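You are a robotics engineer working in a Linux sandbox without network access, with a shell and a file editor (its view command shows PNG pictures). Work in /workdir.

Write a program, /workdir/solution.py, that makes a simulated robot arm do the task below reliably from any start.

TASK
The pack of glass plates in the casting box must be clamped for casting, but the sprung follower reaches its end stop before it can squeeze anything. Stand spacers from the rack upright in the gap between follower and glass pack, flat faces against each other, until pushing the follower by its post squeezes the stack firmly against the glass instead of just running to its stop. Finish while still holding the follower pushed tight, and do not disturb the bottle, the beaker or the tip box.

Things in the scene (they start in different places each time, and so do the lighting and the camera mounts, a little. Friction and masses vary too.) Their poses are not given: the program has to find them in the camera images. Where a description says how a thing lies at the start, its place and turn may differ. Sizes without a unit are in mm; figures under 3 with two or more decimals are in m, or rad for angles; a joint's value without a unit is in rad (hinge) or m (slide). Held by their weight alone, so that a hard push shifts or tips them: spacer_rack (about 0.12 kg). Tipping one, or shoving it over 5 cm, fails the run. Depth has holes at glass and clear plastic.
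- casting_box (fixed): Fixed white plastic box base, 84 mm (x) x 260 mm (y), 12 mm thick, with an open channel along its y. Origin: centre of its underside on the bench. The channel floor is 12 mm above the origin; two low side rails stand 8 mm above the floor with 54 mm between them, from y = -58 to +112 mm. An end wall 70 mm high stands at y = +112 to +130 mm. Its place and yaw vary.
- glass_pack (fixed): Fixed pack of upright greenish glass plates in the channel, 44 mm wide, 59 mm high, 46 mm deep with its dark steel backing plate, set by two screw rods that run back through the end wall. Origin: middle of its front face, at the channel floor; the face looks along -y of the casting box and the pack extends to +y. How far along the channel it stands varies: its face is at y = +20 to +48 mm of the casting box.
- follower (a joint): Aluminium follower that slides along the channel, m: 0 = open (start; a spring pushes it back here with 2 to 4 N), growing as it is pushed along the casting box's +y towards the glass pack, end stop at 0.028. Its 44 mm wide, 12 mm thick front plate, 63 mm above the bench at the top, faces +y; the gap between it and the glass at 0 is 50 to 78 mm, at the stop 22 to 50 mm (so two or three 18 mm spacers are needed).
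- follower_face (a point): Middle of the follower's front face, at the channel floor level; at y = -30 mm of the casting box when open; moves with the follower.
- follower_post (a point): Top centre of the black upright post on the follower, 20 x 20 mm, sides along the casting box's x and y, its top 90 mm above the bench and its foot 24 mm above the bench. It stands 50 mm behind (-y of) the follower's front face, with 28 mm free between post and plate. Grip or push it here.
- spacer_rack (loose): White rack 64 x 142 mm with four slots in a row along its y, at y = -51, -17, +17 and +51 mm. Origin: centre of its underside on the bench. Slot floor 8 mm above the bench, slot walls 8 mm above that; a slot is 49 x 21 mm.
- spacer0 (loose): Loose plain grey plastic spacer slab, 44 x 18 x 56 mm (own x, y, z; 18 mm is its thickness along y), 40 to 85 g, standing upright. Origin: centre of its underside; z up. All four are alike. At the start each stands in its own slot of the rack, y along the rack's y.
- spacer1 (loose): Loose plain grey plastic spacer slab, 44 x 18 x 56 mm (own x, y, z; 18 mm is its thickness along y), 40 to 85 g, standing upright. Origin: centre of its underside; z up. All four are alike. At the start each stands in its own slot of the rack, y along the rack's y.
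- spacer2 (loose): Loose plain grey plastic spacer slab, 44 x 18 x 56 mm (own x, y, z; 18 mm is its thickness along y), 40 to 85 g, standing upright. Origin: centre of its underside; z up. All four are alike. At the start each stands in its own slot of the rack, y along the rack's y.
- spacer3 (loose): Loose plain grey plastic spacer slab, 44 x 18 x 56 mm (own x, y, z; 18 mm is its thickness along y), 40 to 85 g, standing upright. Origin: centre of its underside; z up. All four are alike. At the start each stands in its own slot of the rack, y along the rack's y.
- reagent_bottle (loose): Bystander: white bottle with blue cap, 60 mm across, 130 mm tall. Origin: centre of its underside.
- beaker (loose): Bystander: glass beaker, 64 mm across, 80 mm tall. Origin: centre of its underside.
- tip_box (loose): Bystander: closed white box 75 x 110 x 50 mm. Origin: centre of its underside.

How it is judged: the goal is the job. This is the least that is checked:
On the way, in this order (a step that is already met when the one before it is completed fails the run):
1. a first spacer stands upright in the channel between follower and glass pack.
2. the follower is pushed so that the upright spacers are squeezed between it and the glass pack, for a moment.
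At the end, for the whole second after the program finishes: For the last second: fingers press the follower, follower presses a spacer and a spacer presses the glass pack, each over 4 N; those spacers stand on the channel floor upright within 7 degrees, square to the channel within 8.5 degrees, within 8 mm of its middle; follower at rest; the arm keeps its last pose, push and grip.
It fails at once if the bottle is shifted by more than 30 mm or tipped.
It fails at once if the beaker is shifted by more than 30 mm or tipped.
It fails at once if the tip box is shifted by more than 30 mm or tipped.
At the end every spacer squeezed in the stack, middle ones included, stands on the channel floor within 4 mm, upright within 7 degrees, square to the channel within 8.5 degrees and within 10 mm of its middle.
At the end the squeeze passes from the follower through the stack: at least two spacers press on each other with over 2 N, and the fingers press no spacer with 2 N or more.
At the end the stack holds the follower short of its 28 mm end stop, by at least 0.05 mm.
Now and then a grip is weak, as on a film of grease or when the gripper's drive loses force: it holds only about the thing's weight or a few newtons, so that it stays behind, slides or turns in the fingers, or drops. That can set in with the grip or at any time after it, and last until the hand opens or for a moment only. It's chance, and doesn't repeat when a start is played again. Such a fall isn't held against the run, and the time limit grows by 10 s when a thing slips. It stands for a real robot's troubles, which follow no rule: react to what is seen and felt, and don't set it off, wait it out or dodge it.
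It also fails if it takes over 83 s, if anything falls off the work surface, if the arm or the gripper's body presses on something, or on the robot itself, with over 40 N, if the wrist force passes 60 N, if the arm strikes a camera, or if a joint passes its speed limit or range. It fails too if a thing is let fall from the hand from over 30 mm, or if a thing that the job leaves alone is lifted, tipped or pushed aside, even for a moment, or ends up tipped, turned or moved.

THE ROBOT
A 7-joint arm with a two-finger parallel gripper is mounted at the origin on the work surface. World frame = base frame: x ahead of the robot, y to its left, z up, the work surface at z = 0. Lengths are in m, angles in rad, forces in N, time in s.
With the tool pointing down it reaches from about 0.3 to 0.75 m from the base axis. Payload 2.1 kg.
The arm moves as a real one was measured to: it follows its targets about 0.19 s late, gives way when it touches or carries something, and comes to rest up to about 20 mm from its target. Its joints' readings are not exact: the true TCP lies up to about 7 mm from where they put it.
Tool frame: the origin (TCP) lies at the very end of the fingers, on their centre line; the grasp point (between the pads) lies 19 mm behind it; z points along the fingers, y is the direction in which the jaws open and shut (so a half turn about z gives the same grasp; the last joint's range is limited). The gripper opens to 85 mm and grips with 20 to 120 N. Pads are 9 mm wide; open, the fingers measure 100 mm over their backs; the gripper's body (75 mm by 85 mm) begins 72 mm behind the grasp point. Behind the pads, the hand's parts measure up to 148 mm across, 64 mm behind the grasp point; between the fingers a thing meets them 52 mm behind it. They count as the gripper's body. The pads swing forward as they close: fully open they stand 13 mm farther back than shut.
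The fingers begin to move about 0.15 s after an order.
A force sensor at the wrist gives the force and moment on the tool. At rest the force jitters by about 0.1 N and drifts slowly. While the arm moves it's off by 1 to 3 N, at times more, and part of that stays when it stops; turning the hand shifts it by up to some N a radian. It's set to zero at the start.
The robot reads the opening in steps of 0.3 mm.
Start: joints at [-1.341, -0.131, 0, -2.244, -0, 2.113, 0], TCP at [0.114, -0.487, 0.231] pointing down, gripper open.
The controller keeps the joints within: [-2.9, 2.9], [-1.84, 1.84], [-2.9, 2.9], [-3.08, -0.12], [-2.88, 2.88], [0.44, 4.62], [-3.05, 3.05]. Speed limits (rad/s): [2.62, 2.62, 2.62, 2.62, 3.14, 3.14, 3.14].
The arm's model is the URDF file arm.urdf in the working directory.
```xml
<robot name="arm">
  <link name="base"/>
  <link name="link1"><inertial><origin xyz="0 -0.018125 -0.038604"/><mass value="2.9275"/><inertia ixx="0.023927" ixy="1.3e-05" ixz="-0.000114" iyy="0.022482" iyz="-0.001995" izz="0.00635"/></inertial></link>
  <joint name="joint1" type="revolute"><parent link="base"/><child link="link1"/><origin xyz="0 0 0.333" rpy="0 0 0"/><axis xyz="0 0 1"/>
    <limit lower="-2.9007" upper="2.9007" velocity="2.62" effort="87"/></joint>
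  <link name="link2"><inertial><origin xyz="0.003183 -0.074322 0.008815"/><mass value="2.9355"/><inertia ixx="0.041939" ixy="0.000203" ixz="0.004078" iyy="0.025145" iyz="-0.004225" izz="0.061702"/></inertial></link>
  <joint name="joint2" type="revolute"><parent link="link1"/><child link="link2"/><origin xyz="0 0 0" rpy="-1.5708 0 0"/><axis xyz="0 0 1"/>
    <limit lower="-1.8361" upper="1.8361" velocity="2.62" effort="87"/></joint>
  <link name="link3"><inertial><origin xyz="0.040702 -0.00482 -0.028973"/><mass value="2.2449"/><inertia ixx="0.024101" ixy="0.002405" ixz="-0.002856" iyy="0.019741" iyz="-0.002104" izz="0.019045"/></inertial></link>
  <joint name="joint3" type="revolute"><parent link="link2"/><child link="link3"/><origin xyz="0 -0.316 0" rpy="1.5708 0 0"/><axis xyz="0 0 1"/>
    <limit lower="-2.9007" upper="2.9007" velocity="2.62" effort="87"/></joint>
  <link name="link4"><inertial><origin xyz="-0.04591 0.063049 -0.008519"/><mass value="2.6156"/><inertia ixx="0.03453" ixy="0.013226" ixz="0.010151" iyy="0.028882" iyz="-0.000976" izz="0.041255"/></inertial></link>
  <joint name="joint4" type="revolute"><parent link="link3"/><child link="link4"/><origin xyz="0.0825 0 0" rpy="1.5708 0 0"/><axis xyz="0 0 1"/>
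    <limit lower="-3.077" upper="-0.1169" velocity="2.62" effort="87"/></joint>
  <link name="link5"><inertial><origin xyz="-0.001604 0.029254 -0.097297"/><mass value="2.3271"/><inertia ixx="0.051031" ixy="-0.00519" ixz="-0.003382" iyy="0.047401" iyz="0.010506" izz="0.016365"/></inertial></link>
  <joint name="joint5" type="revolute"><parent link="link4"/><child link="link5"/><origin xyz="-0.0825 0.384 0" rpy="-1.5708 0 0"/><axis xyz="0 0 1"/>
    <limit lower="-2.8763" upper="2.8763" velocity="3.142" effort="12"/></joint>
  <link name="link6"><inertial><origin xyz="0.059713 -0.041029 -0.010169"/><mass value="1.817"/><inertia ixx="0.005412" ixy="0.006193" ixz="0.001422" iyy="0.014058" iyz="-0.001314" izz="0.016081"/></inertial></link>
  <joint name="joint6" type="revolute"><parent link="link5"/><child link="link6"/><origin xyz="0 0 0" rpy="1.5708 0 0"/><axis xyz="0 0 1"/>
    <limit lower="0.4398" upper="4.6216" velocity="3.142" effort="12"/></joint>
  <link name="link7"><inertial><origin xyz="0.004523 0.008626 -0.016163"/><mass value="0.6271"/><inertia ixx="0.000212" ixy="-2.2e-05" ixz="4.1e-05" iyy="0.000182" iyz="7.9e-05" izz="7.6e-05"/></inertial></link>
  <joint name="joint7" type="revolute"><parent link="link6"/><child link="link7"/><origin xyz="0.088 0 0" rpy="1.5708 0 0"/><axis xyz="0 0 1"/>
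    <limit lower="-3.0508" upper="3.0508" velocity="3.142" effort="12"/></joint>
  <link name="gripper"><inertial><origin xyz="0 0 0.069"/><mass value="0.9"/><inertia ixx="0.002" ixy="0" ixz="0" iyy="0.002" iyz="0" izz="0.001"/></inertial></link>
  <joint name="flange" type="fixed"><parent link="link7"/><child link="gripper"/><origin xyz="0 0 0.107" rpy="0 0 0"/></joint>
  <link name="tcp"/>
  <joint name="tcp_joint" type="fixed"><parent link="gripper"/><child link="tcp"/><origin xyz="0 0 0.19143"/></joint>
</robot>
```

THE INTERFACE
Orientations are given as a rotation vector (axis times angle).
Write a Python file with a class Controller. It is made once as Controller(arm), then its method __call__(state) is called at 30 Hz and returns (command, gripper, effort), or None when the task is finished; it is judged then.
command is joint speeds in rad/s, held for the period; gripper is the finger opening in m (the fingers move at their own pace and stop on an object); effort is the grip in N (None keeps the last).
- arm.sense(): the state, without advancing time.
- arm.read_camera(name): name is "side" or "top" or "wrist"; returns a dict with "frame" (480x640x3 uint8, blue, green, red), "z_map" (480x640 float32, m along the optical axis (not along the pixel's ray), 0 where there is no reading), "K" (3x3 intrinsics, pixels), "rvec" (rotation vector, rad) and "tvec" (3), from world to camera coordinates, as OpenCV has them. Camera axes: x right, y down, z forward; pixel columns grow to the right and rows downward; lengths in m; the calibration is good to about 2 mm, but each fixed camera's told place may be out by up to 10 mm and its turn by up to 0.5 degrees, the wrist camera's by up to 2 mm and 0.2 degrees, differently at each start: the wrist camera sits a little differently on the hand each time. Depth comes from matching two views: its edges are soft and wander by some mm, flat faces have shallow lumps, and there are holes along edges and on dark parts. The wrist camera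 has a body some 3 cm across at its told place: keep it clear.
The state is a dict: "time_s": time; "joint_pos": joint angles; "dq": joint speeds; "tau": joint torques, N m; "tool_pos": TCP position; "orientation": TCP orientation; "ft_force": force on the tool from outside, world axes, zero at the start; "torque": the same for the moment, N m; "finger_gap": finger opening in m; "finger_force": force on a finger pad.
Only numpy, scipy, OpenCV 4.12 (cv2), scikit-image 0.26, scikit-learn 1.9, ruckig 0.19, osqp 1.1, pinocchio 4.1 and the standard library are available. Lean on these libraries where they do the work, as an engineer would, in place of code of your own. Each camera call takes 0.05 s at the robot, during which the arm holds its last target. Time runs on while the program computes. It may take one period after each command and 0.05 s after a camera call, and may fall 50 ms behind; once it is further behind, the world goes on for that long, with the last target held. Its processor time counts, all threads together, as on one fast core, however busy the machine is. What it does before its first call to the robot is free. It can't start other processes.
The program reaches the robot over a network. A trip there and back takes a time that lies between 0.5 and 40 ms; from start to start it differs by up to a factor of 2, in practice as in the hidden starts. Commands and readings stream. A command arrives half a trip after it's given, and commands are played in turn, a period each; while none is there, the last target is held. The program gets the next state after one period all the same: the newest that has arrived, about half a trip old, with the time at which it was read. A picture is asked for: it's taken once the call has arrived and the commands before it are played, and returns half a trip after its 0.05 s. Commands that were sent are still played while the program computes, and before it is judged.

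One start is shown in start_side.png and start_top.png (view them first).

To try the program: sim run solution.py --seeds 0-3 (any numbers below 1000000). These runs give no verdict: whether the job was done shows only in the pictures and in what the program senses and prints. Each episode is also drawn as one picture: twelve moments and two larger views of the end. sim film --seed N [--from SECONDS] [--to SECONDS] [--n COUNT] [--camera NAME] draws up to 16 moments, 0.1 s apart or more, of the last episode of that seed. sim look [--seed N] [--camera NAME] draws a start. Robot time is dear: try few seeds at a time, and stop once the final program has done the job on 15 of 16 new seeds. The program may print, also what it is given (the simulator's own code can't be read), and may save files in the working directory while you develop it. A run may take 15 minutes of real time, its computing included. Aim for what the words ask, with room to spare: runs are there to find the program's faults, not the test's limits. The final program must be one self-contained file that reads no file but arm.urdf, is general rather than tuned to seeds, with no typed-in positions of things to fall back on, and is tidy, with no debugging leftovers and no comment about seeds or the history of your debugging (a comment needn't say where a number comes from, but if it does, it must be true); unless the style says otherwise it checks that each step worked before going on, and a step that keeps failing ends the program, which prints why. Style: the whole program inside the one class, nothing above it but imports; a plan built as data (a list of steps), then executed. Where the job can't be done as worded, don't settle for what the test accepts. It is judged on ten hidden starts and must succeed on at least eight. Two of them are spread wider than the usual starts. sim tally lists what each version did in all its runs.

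View /workdir/start_side.png

View /workdir/start_top.png

```bash
cd /workdir; ls -la; sim --help; sim run --help; sim look --help; sim film --help; nproc; python3 -V
```

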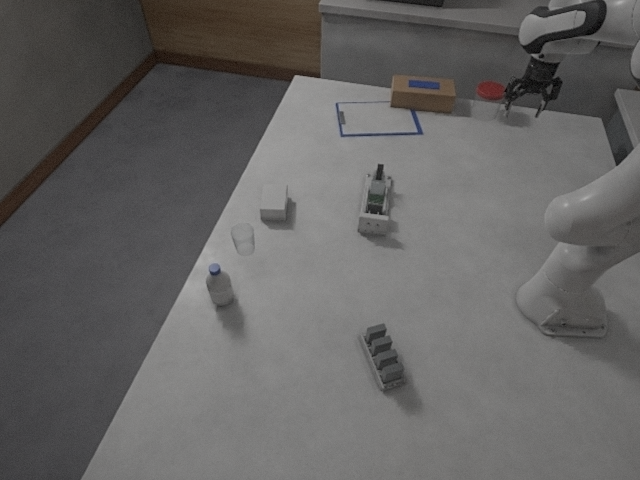

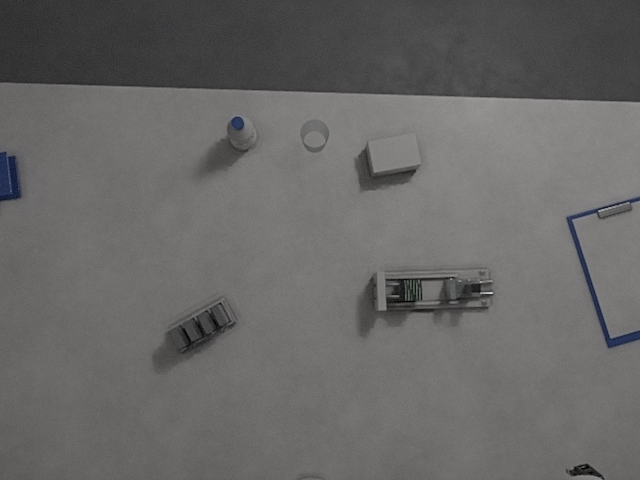

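```text
total 740
drwxr-xr-x  3 agent agent   4096 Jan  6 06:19 .
drwxr-xr-x 23 root  root    4096 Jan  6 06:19 ..
-rw-r--r--  1 agent agent   3549 Jan  1  1970 arm.urdf
drwxr-xr-x  2 agent agent   4096 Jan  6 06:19 pics
-rw-r--r--  1 agent agent 382408 Jan  1  1970 start_side.png
-rw-r--r--  1 agent agent 356232 Jan  1  1970 start_top.png
usage: sim [-h] {run,look,film,tally} ...

positional arguments:
  {run,look,film,tally}

options:
  -h, --help            show this help message and exit
usage: sim run [-h] [--seeds SEEDS] [--film] program

positional arguments:
  program

options:
  -h, --help     show this help message and exit
  --seeds SEEDS
  --film
usage: sim look [-h] [--seed SEED] [--camera CAMERA]

options:
  -h, --help       show this help message and exit
  --seed SEED
  --camera CAMERA
usage: sim film [-h] [--seed SEED] [--from START] [--to STOP] [--n N]
                [--camera CAMERA]

options:
  -h, --help       show this help message and exit
  --seed SEED
  --from START
  --to STOP
  --n N
  --camera CAMERA
4
Python 3.13.15
```

```bash
cd /workdir; cat arm.urdf | head -20; for s in 1 2 3 4 5 6; do sim look --seed $s --camera top; done; sim look --seed 1 --camera wrist; sim look --seed 1; ls pics; sim tally
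```

```text
<robot name="arm">
  <link name="base"/>
  <link name="link1"><inertial><origin xyz="0 -0.018125 -0.038604"/><mass value="2.9275"/><inertia ixx="0.023927" ixy="1.3e-05" ixz="-0.000114" iyy="0.022482" iyz="-0.001995" izz="0.00635"/></inertial></link>
  <joint name="joint1" type="revolute"><parent link="base"/><child link="link1"/><origin xyz="0 0 0.333" rpy="0 0 0"/><axis xyz="0 0 1"/>
    <limit lower="-2.9007" upper="2.9007" velocity="2.62" effort="87"/></joint>
  <link name="link2"><inertial><origin xyz="0.003183 -0.074322 0.008815"/><mass value="2.9355"/><inertia ixx="0.041939" ixy="0.000203" ixz="0.004078" iyy="0.025145" iyz="-0.004225" izz="0.061702"/></inertial></link>
  <joint name="joint2" type="revolute"><parent link="link1"/><child link="link2"/><origin xyz="0 0 0" rpy="-1.5708 0 0"/><axis xyz="0 0 1"/>
    <limit lower="-1.8361" upper="1.8361" velocity="2.62" effort="87"/></joint>
  <link name="link3"><inertial><origin xyz="0.040702 -0.00482 -0.028973"/><mass value="2.2449"/><inertia ixx="0.024101" ixy="0.002405" ixz="-0.002856" iyy="0.019741" iyz="-0.002104" izz="0.019045"/></inertial></link>
  <joint name="joint3" type="revolute"><parent link="link2"/><child link="link3"/><origin xyz="0 -0.316 0" rpy="1.5708 0 0"/><axis xyz="0 0 1"/>
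    <limit lower="-2.9007" upper="2.9007" velocity="2.62" effort="87"/></joint>
  <link name="link4"><inertial><origin xyz="-0.04591 0.063049 -0.008519"/><mass value="2.6156"/><inertia ixx="0.03453" ixy="0.013226" ixz="0.010151" iyy="0.028882" iyz="-0.000976" izz="0.041255"/></inertial></link>
  <joint name="joint4" type="revolute"><parent link="link3"/><child link="link4"/><origin xyz="0.0825 0 0" rpy="1.5708 0 0"/><axis xyz="0 0 1"/>
    <limit lower="-3.077" upper="-0.1169" velocity="2.62" effort="87"/></joint>
  <link name="link5"><inertial><origin xyz="-0.001604 0.029254 -0.097297"/><mass value="2.3271"/><inertia ixx="0.051031" ixy="-0.00519" ixz="-0.003382" iyy="0.047401" iyz="0.010506" izz="0.016365"/></inertial></link>
  <joint name="joint5" type="revolute"><parent link="link4"/><child link="link5"/><origin xyz="-0.0825 0.384 0" rpy="-1.5708 0 0"/><axis xyz="0 0 1"/>
    <limit lower="-2.8763" upper="2.8763" velocity="3.142" effort="12"/></joint>
  <link name="link6"><inertial><origin xyz="0.059713 -0.041029 -0.010169"/><mass value="1.817"/><inertia ixx="0.005412" ixy="0.006193" ixz="0.001422" iyy="0.014058" iyz="-0.001314" izz="0.016081"/></inertial></link>
  <joint name="joint6" type="revolute"><parent link="link5"/><child link="link6"/><origin xyz="0 0 0" rpy="1.5708 0 0"/><axis xyz="0 0 1"/>
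    <limit lower="0.4398" upper="4.6216" velocity="3.142" effort="12"/></joint>
picture: /workdir/pics/look_1.png
picture: /workdir/pics/look_2.png
picture: /workdir/pics/look_3.png
picture: /workdir/pics/look_4.png
picture: /workdir/pics/look_5.png
picture: /workdir/pics/look_6.png
picture: /workdir/pics/look_7.png
picture: /workdir/pics/look_8.png
look_1.png
look_2.png
look_3.png
look_4.png
look_5.png
look_6.png
look_7.png
look_8.png
no runs yet
```

```bash
cd /workdir; python3 -c "
import cv2,numpy as np
im=[cv2.imread(f'pics/look_{i}.png') for i in range(1,9)]
print([i.shape for i in im])
im=[cv2.resize(i,(640,480)) for i in im]
cv2.imwrite('m.png',np.vstack([np.hstack(im[0:3]),np.hstack(im[3:6]),np.hstack(im[6:8]+[im[0]*0])]))"
```

View /workdir/m.png

```text
[(480, 640, 3), (480, 640, 3), (480, 640, 3), (480, 640, 3), (480, 640, 3), (480, 640, 3), (480, 640, 3), (480, 640, 3)]
```

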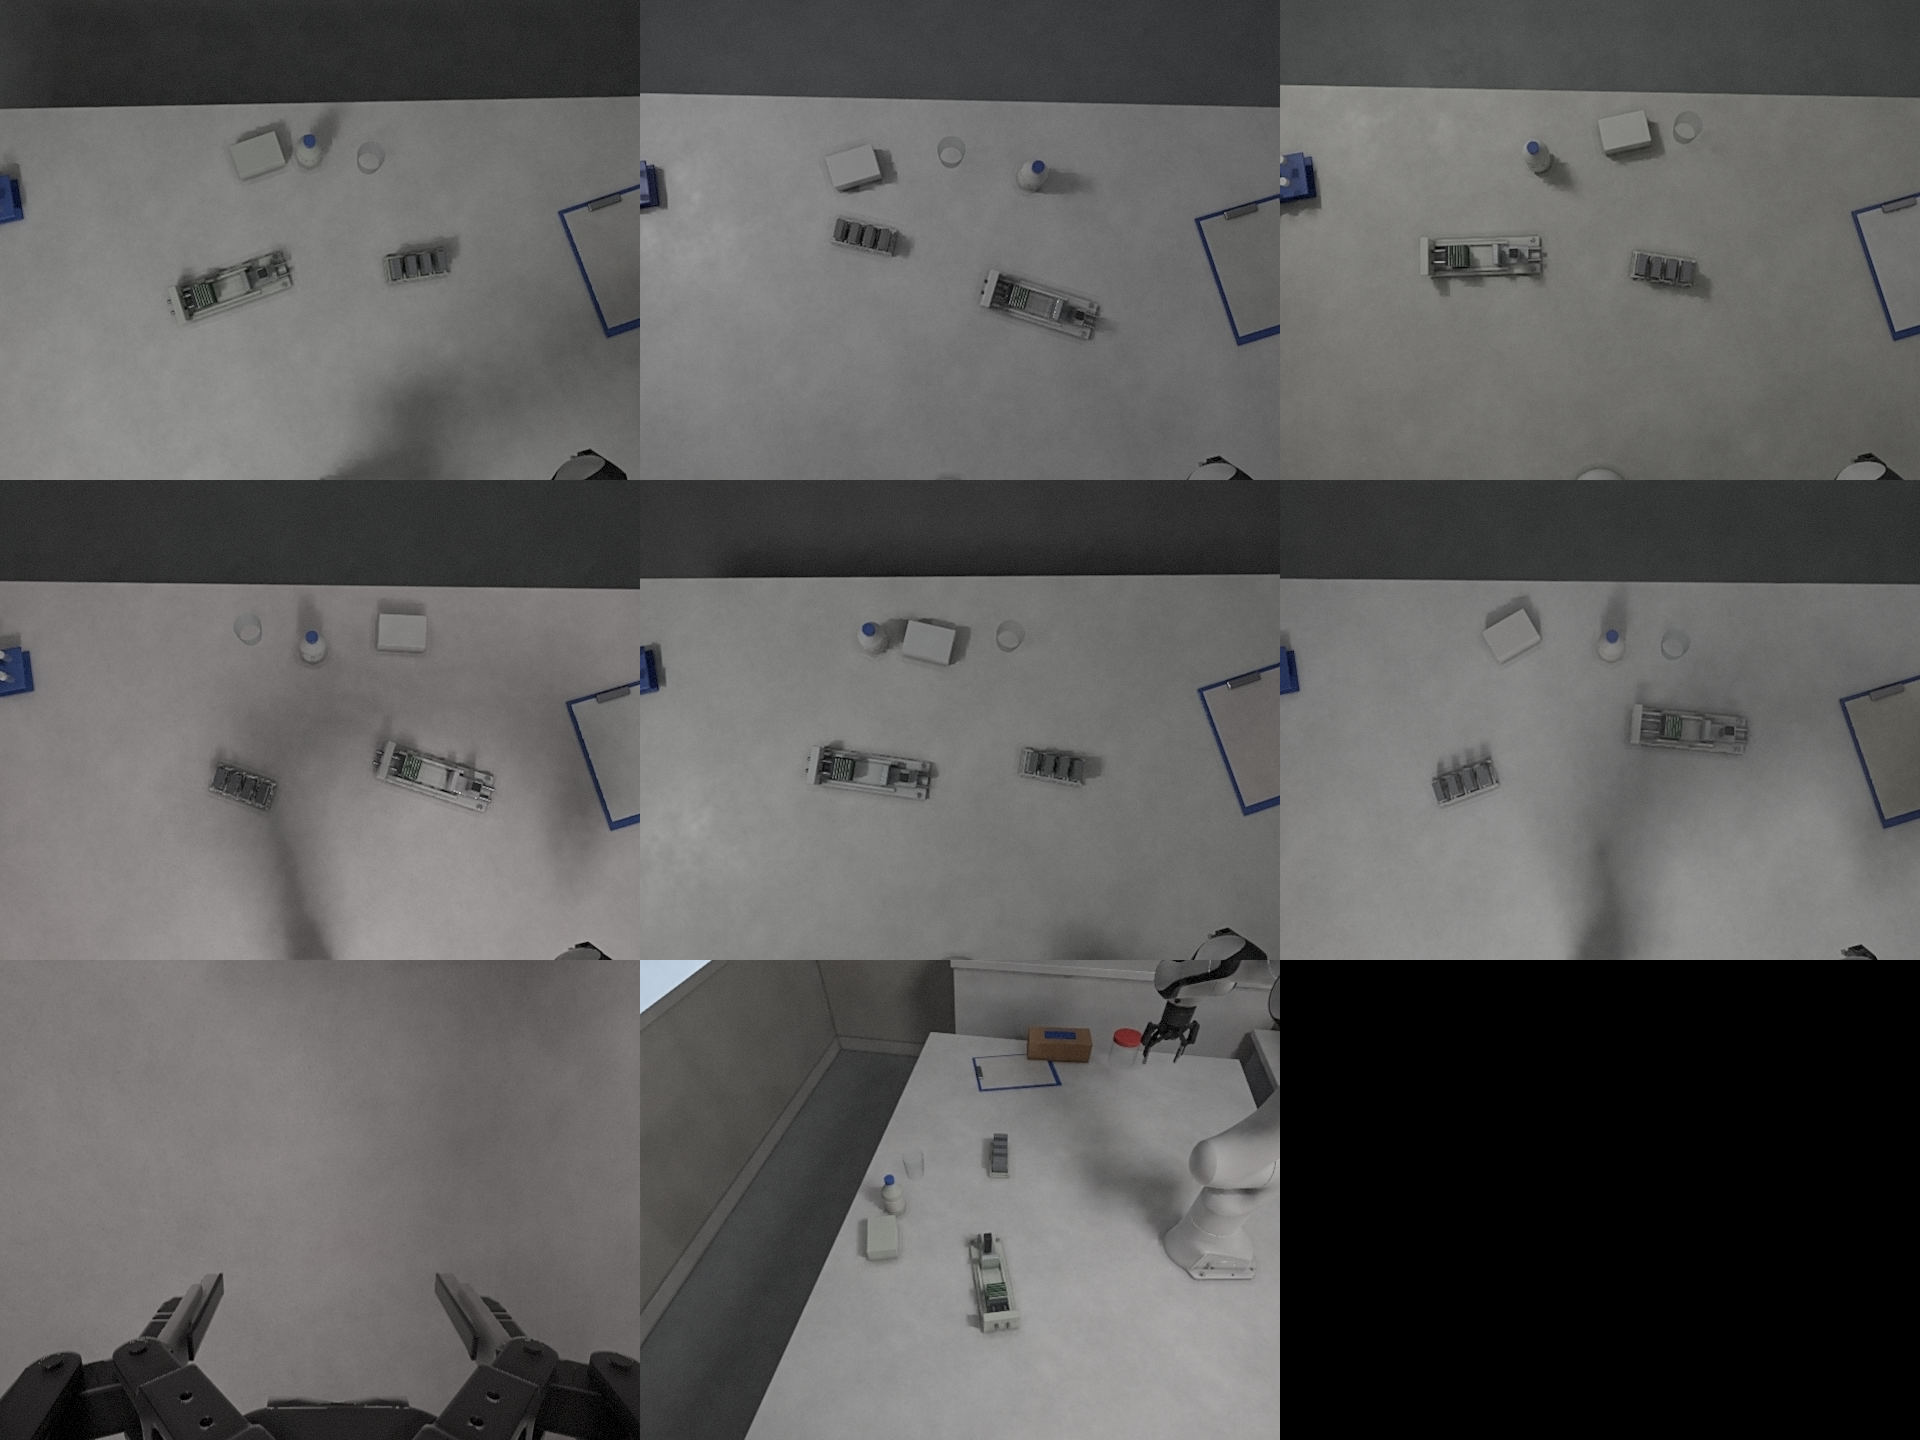

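```bash
cd /workdir; mkdir -p dev data; cat > dev/grab.py <<'E'
import pickle, time, os, glob
class Controller:
    def __init__(s, arm): s.arm=arm
    def __call__(s, st):
        d={n:s.arm.read_camera(n) for n in ('top','side','wrist')}
        d['st']=st
        f='/workdir/data/start_%d.pkl'%len(glob.glob('/workdir/data/start_*'))
        pickle.dump(d,open(f,'wb')); print(f, st, os.getcwd())
        for n in ('top','side','wrist'): print(n,d[n]['K'],d[n]['rvec'],d[n]['tvec'])
        return None
E
sim run dev/grab.py --seeds 0-3; ls data
```

```text
seed 0: ran (1.54 s)
  peaks (forces smoothed over 0.04 s; joint_speed as a share of its limit): {'wrist_N': 0.05, 'joint_speed': 0.0}
  printed:
    /workdir/data/start_3.pkl {'time_s': 0.0, 'joint_pos': array([-1.34100647e+00, -1.22676800e-01,  1.24490385e-05, -2.24324389e+00,
           -7.07642999e-08,  2.11270981e+00,  1.23255889e-05]), 'dq': array([-0.00115798, -0.0002676 , -0.00080475,  0.0005791 ,  0.00072642,
            0.00142579, -0.0003417 ]), 'tau': array([ -0.06527838, -27.6509202 ,  -0.10716253,  23.84235582,
             0.67574353,   2.58605403,   0.06041811]), 'tool_pos': array([ 0.11375216, -0.4862567 ,  0.2273187 ]), 'orientation': array([-2.4576304 ,  1.94908166,  0.00965683]), 'ft_force': array([0., 0., 0.]), 'torque': array([-0.00300625, -0.00194455, -0.00452188]), 'finger_force': 0.0, 'finger_gap': 0.085248} /workdir
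    top [[630.25529926   0.         315.8888769 ]
     [  0.         630.25529926 231.02588569]
     [  0.           0.           1.        ]] [ 2.14664892 -2.16847472  0.13676718] [-5.07970491e-04  6.25913692e-01  1.37342483e+00]
    side [[429.2659934    0.         321.14539887]
     [  0.         429.2659934  238.80844255]
     [  0.           0.           1.        ]] [ 0.34259262 -2.87876968  1.03592194] [0.59934338 0.16615566 1.11365251]
    wrist [[426.36351066   0.         318.44560205]
     [  0.         426.36351066 243.98551646]
     [  0.           0.           1.        ]] [-2.85918665 -0.32964859 -0.04255247] [ 0.00472999 -0.51480284  0.27499789]
seed 1: ran (1.52 s)
  peaks (forces smoothed over 0.04 s; joint_speed as a share of its limit): {'wrist_N': 0.05, 'joint_speed': 0.0}
  printed:
    /workdir/data/start_0.pkl {'time_s': 0.0, 'joint_pos': array([-1.34099859e+00, -1.22669580e-01,  1.46231577e-06, -2.24325173e+00,
            2.15470462e-06,  2.11273065e+00, -3.24606848e-06]), 'dq': array([-1.01364321e-03,  9.89649900e-05,  1.07843303e-03,  1.43300357e-03,
            8.50317877e-04,  6.76557323e-04, -5.89110119e-05]), 'tau': array([ -0.05596335, -27.58160757,  -0.07384141,  23.92486478,
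             0.73748636,   2.61267495,   0.05933286]), 'tool_pos': array([ 0.11375176, -0.48625896,  0.22731331]), 'orientation': array([-2.45764231,  1.94906829,  0.0096465 ]), 'ft_force': array([0., 0., 0.]), 'torque': array([ 0.00446224, -0.01020939,  0.00302055]), 'finger_force': 0.0, 'finger_gap': 0.085248} /workdir
    top [[630.25529926   0.         315.8888769 ]
     [  0.         630.25529926 231.02588569]
     [  0.           0.           1.        ]] [ 2.12817342 -2.17190254  0.13710634] [0.02678605 0.61633119 1.38913545]
    side [[429.2659934    0.         321.14539887]
     [  0.         429.2659934  238.80844255]
     [  0.           0.           1.        ]] [ 0.27116377 -2.87695449  1.02457028] [0.6054271  0.13211733 1.13633511]
    wrist [[426.36351066   0.         318.44560205]
     [  0.         426.36351066 243.98551646]
     [  0.           0.           1.        ]] [-2.85918664 -0.32964871 -0.04255257] [ 0.00472837 -0.51480256  0.27499603]
seed 2: ran (1.52 s)
  peaks (forces smoothed over 0.04 s; joint_speed as a share of its limit): {'wrist_N': 0.05, 'joint_speed': 0.0}
  printed:
    /workdir/data/start_1.pkl {'time_s': 0.0, 'joint_pos': array([-1.34098798e+00, -1.22669310e-01,  6.52919659e-06, -2.24324462e+00,
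           -6.41648874e-06,  2.11273697e+00,  2.00421960e-06]), 'dq': array([ 0.00044438,  0.00049279,  0.00060424, -0.0001405 ,  0.00072847,
            0.00017292, -0.00036403]), 'tau': array([-6.65288083e-02, -2.76452287e+01, -1.77434640e-01,  2.38415998e+01,
            6.94732473e-01,  2.59075818e+00, -1.45544737e-02]), 'tool_pos': array([ 0.11375866, -0.48626239,  0.22731695]), 'orientation': array([-2.45766811,  1.94905907,  0.0096382 ]), 'ft_force': array([0., 0., 0.]), 'torque': array([ 0.0011238 ,  0.00586293, -0.00319317]), 'finger_force': 0.0, 'finger_gap': 0.085248} /workdir
    top [[630.25529926   0.         315.8888769 ]
     [  0.         630.25529926 231.02588569]
     [  0.           0.           1.        ]] [ 2.17946837 -2.14639815  0.16448252] [-0.01431894  0.63074007  1.39797311]
    side [[429.2659934    0.         321.14539887]
     [  0.         429.2659934  238.80844255]
     [  0.           0.           1.        ]] [ 0.3383617  -2.86400139  1.02533814] [0.62079962 0.1681382  1.1456464 ]
    wrist [[426.36351066   0.         318.44560205]
     [  0.         426.36351066 243.98551646]
     [  0.           0.           1.        ]] [-2.85918664 -0.32964871 -0.04255257] [ 0.0047256  -0.51479924  0.27499507]
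seed 3: ran (1.51 s)
  peaks (forces smoothed over 0.04 s; joint_speed as a share of its limit): {'wrist_N': 0.05, 'joint_speed': 0.0}
  printed:
    /workdir/data/start_2.pkl {'time_s': 0.0, 'joint_pos': array([-1.34099562e+00, -1.22670728e-01, -1.33941158e-06, -2.24324552e+00,
            1.27578032e-05,  2.11272649e+00,  4.48841145e-06]), 'dq': array([-7.08516691e-05,  6.87596493e-04, -1.82075920e-04,  8.93229741e-05,
            2.50259004e-04, -6.73254106e-04, -4.92745921e-04]), 'tau': array([ 3.84159388e-03, -2.76156298e+01, -1.41247272e-01,  2.37782998e+01,
            6.92930470e-01,  2.63098898e+00,  7.37987071e-02]), 'tool_pos': array([ 0.11375441, -0.48625993,  0.22731636]), 'orientation': array([-2.45762542,  1.94908104,  0.00963341]), 'ft_force': array([0., 0., 0.]), 'torque': array([-0.00296981, -0.00412857, -0.00631331]), 'finger_force': 0.0, 'finger_gap': 0.085248} /workdir
    top [[630.25529926   0.         315.8888769 ]
     [  0.         630.25529926 231.02588569]
     [  0.           0.           1.        ]] [ 2.19106854 -2.14061374  0.10756389] [1.05253822e-03 6.04534831e-01 1.41345951e+00]
    side [[429.2659934    0.         321.14539887]
     [  0.         429.2659934  238.80844255]
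     [  0.           0.           1.        ]] [ 0.31956243 -2.85410876  1.08334667] [0.58836378 0.17532232 1.12968518]
    wrist [[426.36351066   0.         318.44560205]
     [  0.         426.36351066 243.98551646]
     [  0.           0.           1.        ]] [-2.85918654 -0.32964881 -0.04255248] [ 0.0047287  -0.51480203  0.27499685]
4 run
start_0.pkl
start_1.pkl
start_2.pkl
start_3.pkl
```

```bash
cd /workdir; cat > dev/v1.py <<'E'
import pickle,cv2,numpy as np
from scipy.spatial.transform import Rotation as Ro
np.set_printoptions(precision=4,suppress=True)
def cloud(c):
    z=c['z_map'];K=c['K'];v,u=np.mgrid[:480,:640]
    P=np.stack([(u-K[0,2])/K[0,0]*z,(v-K[1,2])/K[1,1]*z,z],-1)
    R=Ro.from_rotvec(np.ravel(c['rvec'])).as_matrix()
    return (P-np.ravel(c['tvec']))@R, z>0
rows=[]
for i in range(4):
    d=pickle.load(open(f'data/start_{i}.pkl','rb'))
    r=[]
    for n in ('top','side','wrist'):
        P,ok=cloud(d[n])
        h=cv2.applyColorMap(np.clip((P[...,2]+.02)/.12*255,0,255).astype('u1'),cv2.COLORMAP_TURBO);h[~ok]=0
        r.append(h)
        R=Ro.from_rotvec(d[n]['rvec']).as_matrix();print(n,-R.T@d[n]['tvec'], np.median(P[ok&(abs(P[...,2])<.03)][:,2]))
    rows.append(np.hstack(r))
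    st=d['st'];Rt=Ro.from_rotvec(st['orientation']).as_matrix()
    print(Rt.T@(-R.T@d[n]['tvec']-st['tool_pos']),'\n',Rt.T@R.T,'\n',Rt)
cv2.imwrite('m.png',np.vstack(rows[:3]))
E
python3 dev/v1.py
```

View /workdir/m.png

```text
top [0.4273 0.0084 1.4586] -0.0048889937615433175
side [0.4652 0.7191 0.9705] -0.004569973838324859
wrist [ 0.0924 -0.4147  0.4001] 0.0015263003235238318
[-0.0759  0.0045 -0.1722] 
 [[ 0.0004  0.9631  0.2693]
 [-1.      0.0001  0.001 ]
 [ 0.0009 -0.2693  0.9631]] 
 [[ 0.2278 -0.9737 -0.0018]
 [-0.9737 -0.2278  0.0076]
 [-0.0079 -0.     -1.    ]]
top [0.4422 0.0234 1.4684] 0.007809049915373039
side [0.4625 0.7255 0.9929] -0.007250794846662785
wrist [ 0.0924 -0.4147  0.4001] 0.0013558860560066589
[-0.0759  0.0045 -0.1722] 
 [[ 0.0004  0.9631  0.2693]
 [-1.      0.0001  0.001 ]
 [ 0.0009 -0.2693  0.9631]] 
 [[ 0.2278 -0.9737 -0.0018]
 [-0.9737 -0.2278  0.0076]
 [-0.0078  0.     -1.    ]]
top [0.4548 0.0069 1.4685] 0.003582293460082839
side [0.4449 0.7329 0.9581] 0.0020550149073152737
wrist [ 0.0924 -0.4147  0.4001] 0.002596649647369442
[-0.0759  0.0045 -0.1722] 
 [[ 0.0003  0.9631  0.2693]
 [-1.      0.0001  0.001 ]
 [ 0.0009 -0.2693  0.9631]] 
 [[ 0.2278 -0.9737 -0.0018]
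 [-0.9737 -0.2278  0.0076]
 [-0.0078 -0.     -1.    ]]
top [ 0.4498 -0.0037  1.4408] 0.0034130685758357333
side [0.4655 0.7052 0.9556] -0.005458651040916054
wrist [ 0.0924 -0.4147  0.4001] 0.0019413743547165838
[-0.0759  0.0045 -0.1722] 
 [[ 0.0003  0.9631  0.2693]
 [-1.      0.0001  0.001 ]
 [ 0.0009 -0.2693  0.9631]] 
 [[ 0.2278 -0.9737 -0.0018]
 [-0.9737 -0.2278  0.0077]
 [-0.0079  0.     -1.    ]]
```

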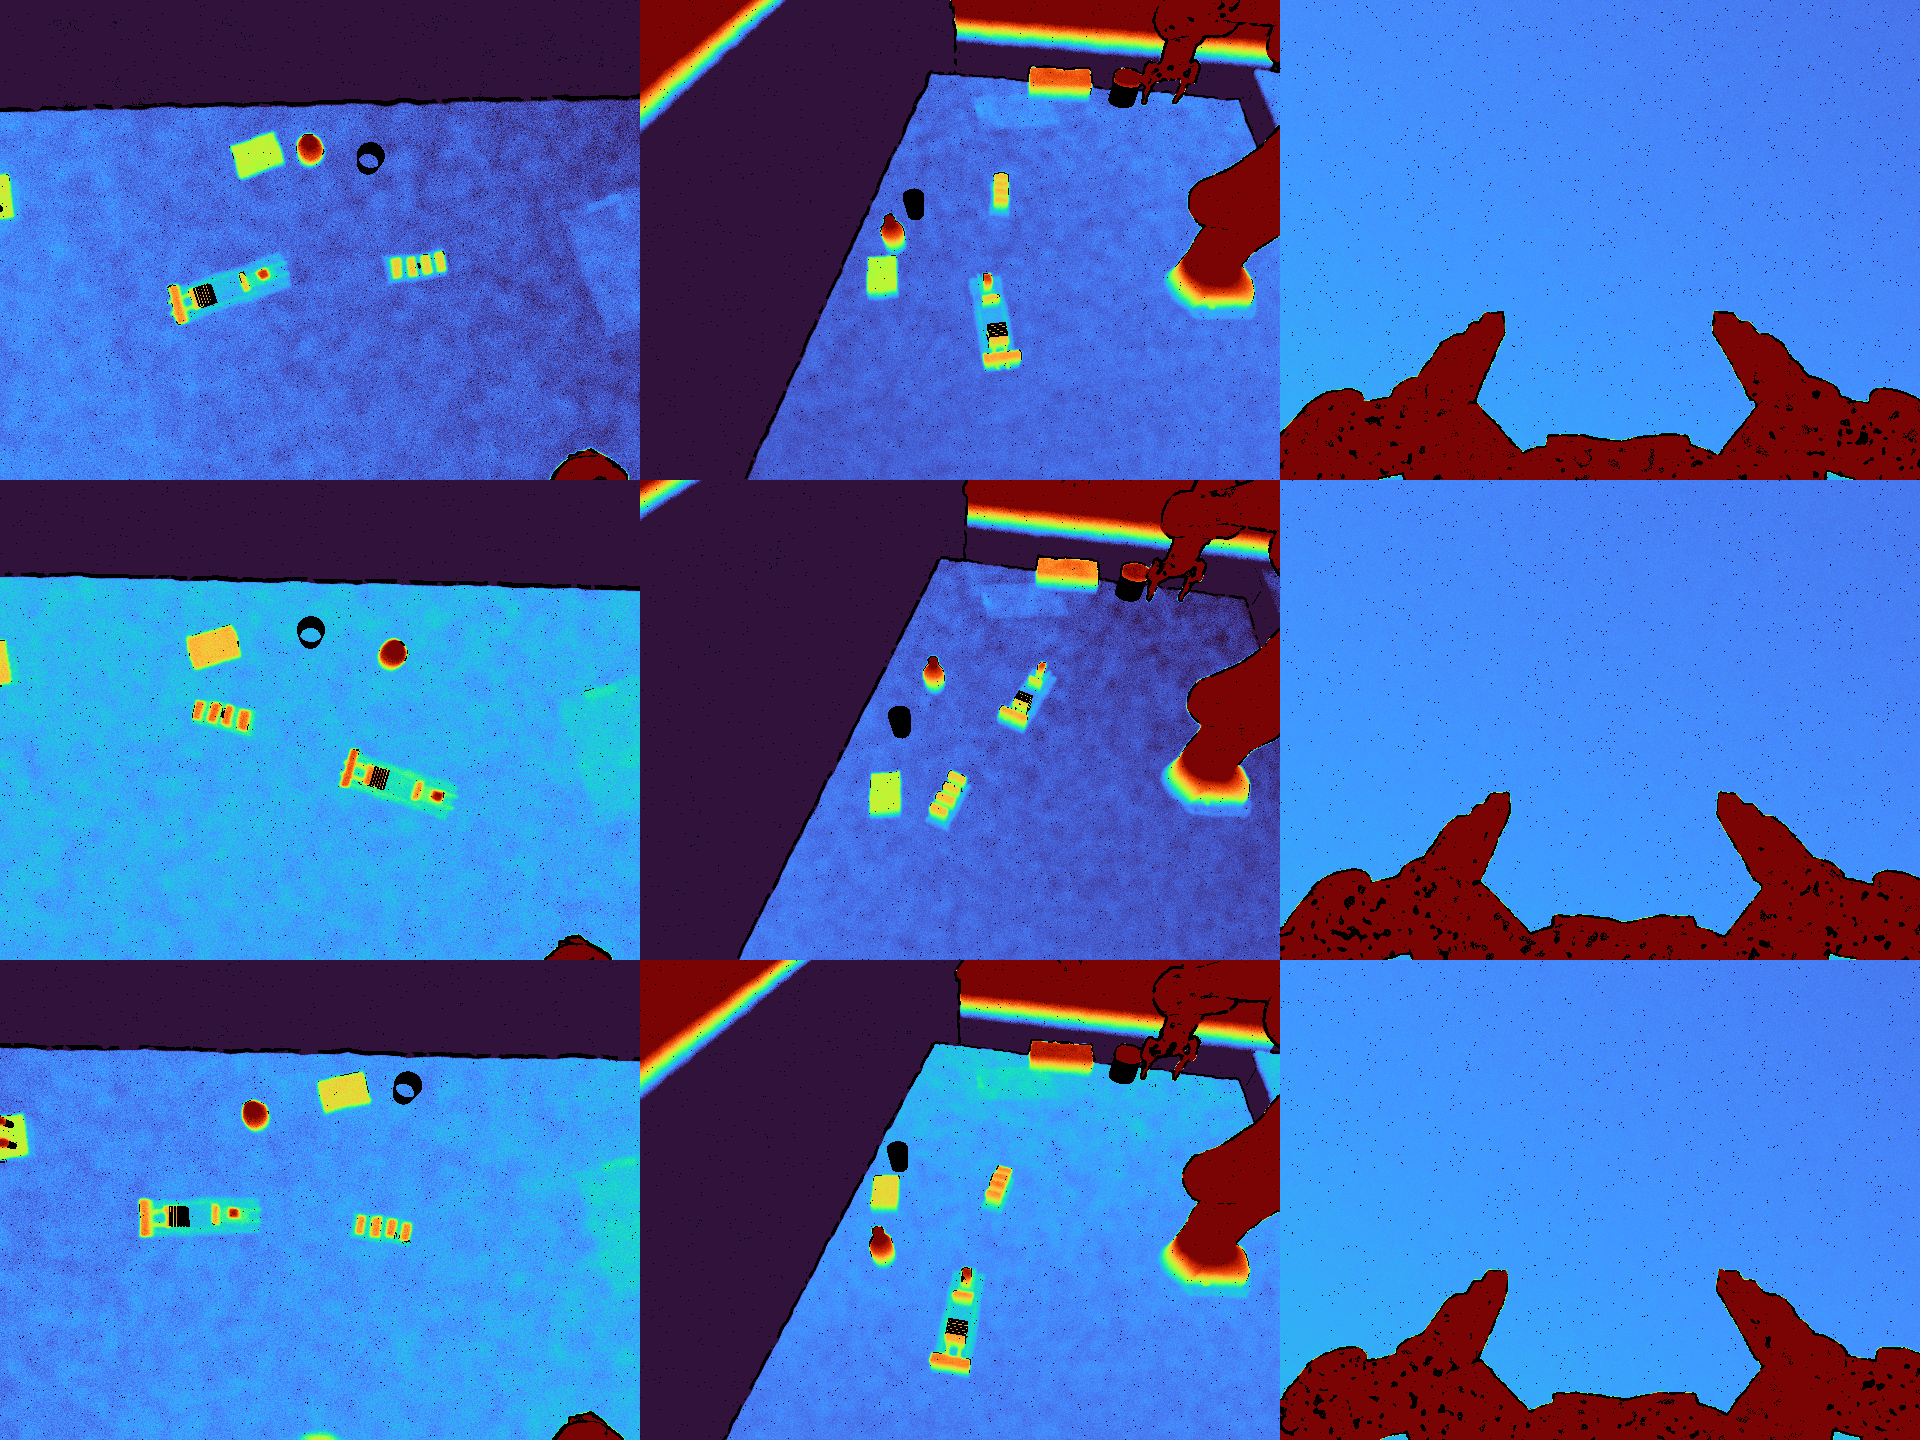

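```bash
cd /workdir; cat > dev/explore.py <<'E'
import pickle, glob, cv2, numpy as np, pinocchio as pin
from scipy.spatial.transform import Rotation as Ro
DT=1/30
def cloud(c):
    z=c['z_map'];K=c['K'];v,u=np.mgrid[:480,:640]
    P=np.stack([(u-K[0,2])/K[0,0]*z,(v-K[1,2])/K[1,1]*z,z],-1)
    R=Ro.from_rotvec(np.ravel(c['rvec'])).as_matrix()
    return (P-np.ravel(c['tvec']))@R, z>0
def rough(c):
    P,ok=cloud(c)
    t=P[::4,::4][(ok&(abs(P[...,2])<.025))[::4,::4]]
    for lim in (.01,.005,.004):
        a=np.linalg.lstsq(np.c_[t[:,:2],np.ones(len(t))],t[:,2],rcond=None)[0]
        t=t[abs(t[:,:2]@a[:2]+a[2]-t[:,2])<lim]
    h=P[...,2]-P[...,:2]@a[:2]-a[2]
    m=cv2.morphologyEx((ok&(h>.007)).astype('u1'),cv2.MORPH_CLOSE,np.ones((3,3)))
    m=cv2.morphologyEx(m,cv2.MORPH_OPEN,np.ones((3,3)))
    n,l,s,_=cv2.connectedComponentsWithStats(m);o={}
    for i in range(1,n):
        if s[i,4]<400: continue
        k=(l==i)&ok;p=P[k][:,:2];hh=h[k]
        (x,y),(w,L),an=cv2.minAreaRect(p.astype('f4'));an=np.radians(an)
        if w>L:w,L,an=L,w,an+np.pi/2
        an=(an+np.pi/2)%np.pi-np.pi/2
        print(np.round([x,y,w,L,an,hh.max()],3))
        if .24<L<.3 and .07<w<.11:o['box']=(x,y,an)
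        if .115<L<.16 and .04<w<.075 and abs(y)<.55:o['rack']=(x,y,an)
    return o
class Controller:
    def __init__(s, arm):
        s.arm=arm;s.m=pin.buildModelFromUrdf('arm.urdf');s.d=s.m.createData();s.f=s.m.getFrameId('tcp')
        s.g=s.run();s.log=[];s.pics=[];s.grip=.085
    def fk(s,q):
        pin.framesForwardKinematics(s.m,s.d,q);return s.d.oMf[s.f].copy()
    def ik(s,p,R,q):
        q=q.copy()
        for _ in range(30):
            T=s.fk(q);e=np.r_[p-T.translation,pin.log3(R@T.rotation.T)]
            if abs(e).max()<1e-6:break
            J=pin.computeFrameJacobian(s.m,s.d,q,s.f,pin.LOCAL_WORLD_ALIGNED);J[:,2]=0
            d=np.linalg.lstsq(J,e,rcond=None)[0];q+=d*min(1,.4/abs(d).max())
        return q
    def go(s,p,yaw,T,wait):
        R=Ro.from_euler('z',yaw).as_matrix()@np.diag([1,-1,-1.])
        q=s.qc.copy();q[0]=np.arctan2(p[1],p[0]);q[6]=q[0]-yaw
        q1=s.ik(np.array(p),R,q);q0=s.qc.copy();n=int(T/DT)
        for i in range(1,n+1+int(wait/DT)):
            t=min(1,i/n);q=q0+(q1-q0)*(10*t**3-15*t**4+6*t**5);v=(q-s.qc)/DT;s.qc=q
            yield v
    def snap(s,tag):
        c=s.arm.read_camera('wrist');c['st']=s.st;c['tag']=tag;s.pics.append(c)
    def run(s):
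        top=s.arm.read_camera('top');o=rough(top);s.qc=s.st['joint_pos'].copy()
        for side,T0 in ((-1,2.2),(1,2.6)):
          for k in (('box','rack') if side<0 else ('rack','box')):
            x,y,a=o[k];yaw=a+side*np.pi/2
            yield from s.go([x,y,.17],yaw,T0,1.);s.snap((k,side,.17));T0=1.5
            yield from s.go([x,y,.11],yaw,.8,1.);s.snap((k,side,.11))
            yield from s.go([x,y,.15],yaw,.6,0)
        s.grip=0
        yield from s.go([x,y,.15],yaw,.6,1);s.snap(('shut',))
        f='/workdir/data/ex_%d.pkl'%int(abs(o['box'][0])*1e4);print(f)
        pickle.dump(dict(top=top,o=o,log=s.log,pics=s.pics),open(f,'wb'))
    def __call__(s, st):
        s.st=st
        v=next(s.g,None)
        if v is None:return None
        s.log.append((st,s.qc.copy()))
        return v,s.grip,40
if __name__=='__main__':
    for i in range(4):print(rough(pickle.load(open(f'data/start_{i}.pkl','rb'))['top']))
E
python3 dev/explore.py
```

```text
[0.824 0.024 0.071 0.104 1.546 0.14 ]
[0.807 0.151 0.097 0.123 0.335 0.062]
[ 0.715  0.732  0.05   0.148 -1.529  0.057]
[ 0.655 -0.683  0.102  0.136  0.032  0.017]
[ 0.516 -0.656  0.162  0.238  1.498  0.018]
[ 0.535 -0.215  0.072  0.145  0.05   0.072]
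[0.493 0.218 0.103 0.288 0.267 0.096]
[ 0.135 -0.487  0.065  0.351 -0.437  0.571]
{'rack': (0.5354627370834351, -0.21525806188583374, np.float64(0.050257990153052434)), 'box': (0.49257197976112366, 0.217756986618042, np.float64(0.2672392771550429))}
[0.782 0.238 0.095 0.131 0.294 0.06 ]
[ 0.771 -0.183  0.071  0.083  1.047  0.134]
[0.732 0.705 0.048 0.118 1.544 0.057]
[ 0.579 -0.69   0.201  0.267 -1.406  0.021]
[ 0.62   0.209  0.07   0.155 -0.259  0.072]
[ 0.47  -0.197  0.101  0.277 -0.287  0.094]
[ 0.158 -0.469  0.069  0.287 -0.42   0.563]
{'rack': (0.6195248961448669, 0.20876793563365936, np.float64(-0.2591382240798872)), 'box': (0.4702811539173126, -0.19709637761116028, np.float64(-0.28745708068929954))}
[ 0.843 -0.043  0.095  0.124  0.231  0.061]
[ 0.781  0.16   0.073  0.081 -1.549  0.135]
[ 0.72   0.72   0.085  0.113 -1.501  0.106]
[ 0.551 -0.664  0.143  0.317  1.55   0.021]
[0.542 0.284 0.095 0.291 0.05  0.096]
[ 0.519 -0.137  0.073  0.144 -0.132  0.072]
[ 0.146 -0.514  0.046  0.357 -0.448  0.564]
{'box': (0.5423566699028015, 0.2838132977485657, np.float64(0.05040383983462626)), 'rack': (0.5187252759933472, -0.1369548738002777, np.float64(-0.13220903704951237))}
[ 0.83   0.039  0.099  0.124 -0.011  0.06 ]
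[0.828 0.155 0.073 0.084 1.557 0.134]
[ 0.732  0.7    0.035  0.11  -1.521  0.053]
[ 0.548 -0.698  0.191  0.31  -1.323  0.02 ]
[ 0.576 -0.303  0.11   0.285 -0.363  0.097]
[0.533 0.317 0.068 0.156 0.101 0.071]
[ 0.141 -0.498  0.07   0.344 -0.435  0.558]
{'box': (0.5758302807807922, -0.3026582896709442, np.float64(-0.3633213522398968)), 'rack': (0.5327778458595276, 0.3169611394405365, np.float64(0.10050143278865042))}
```

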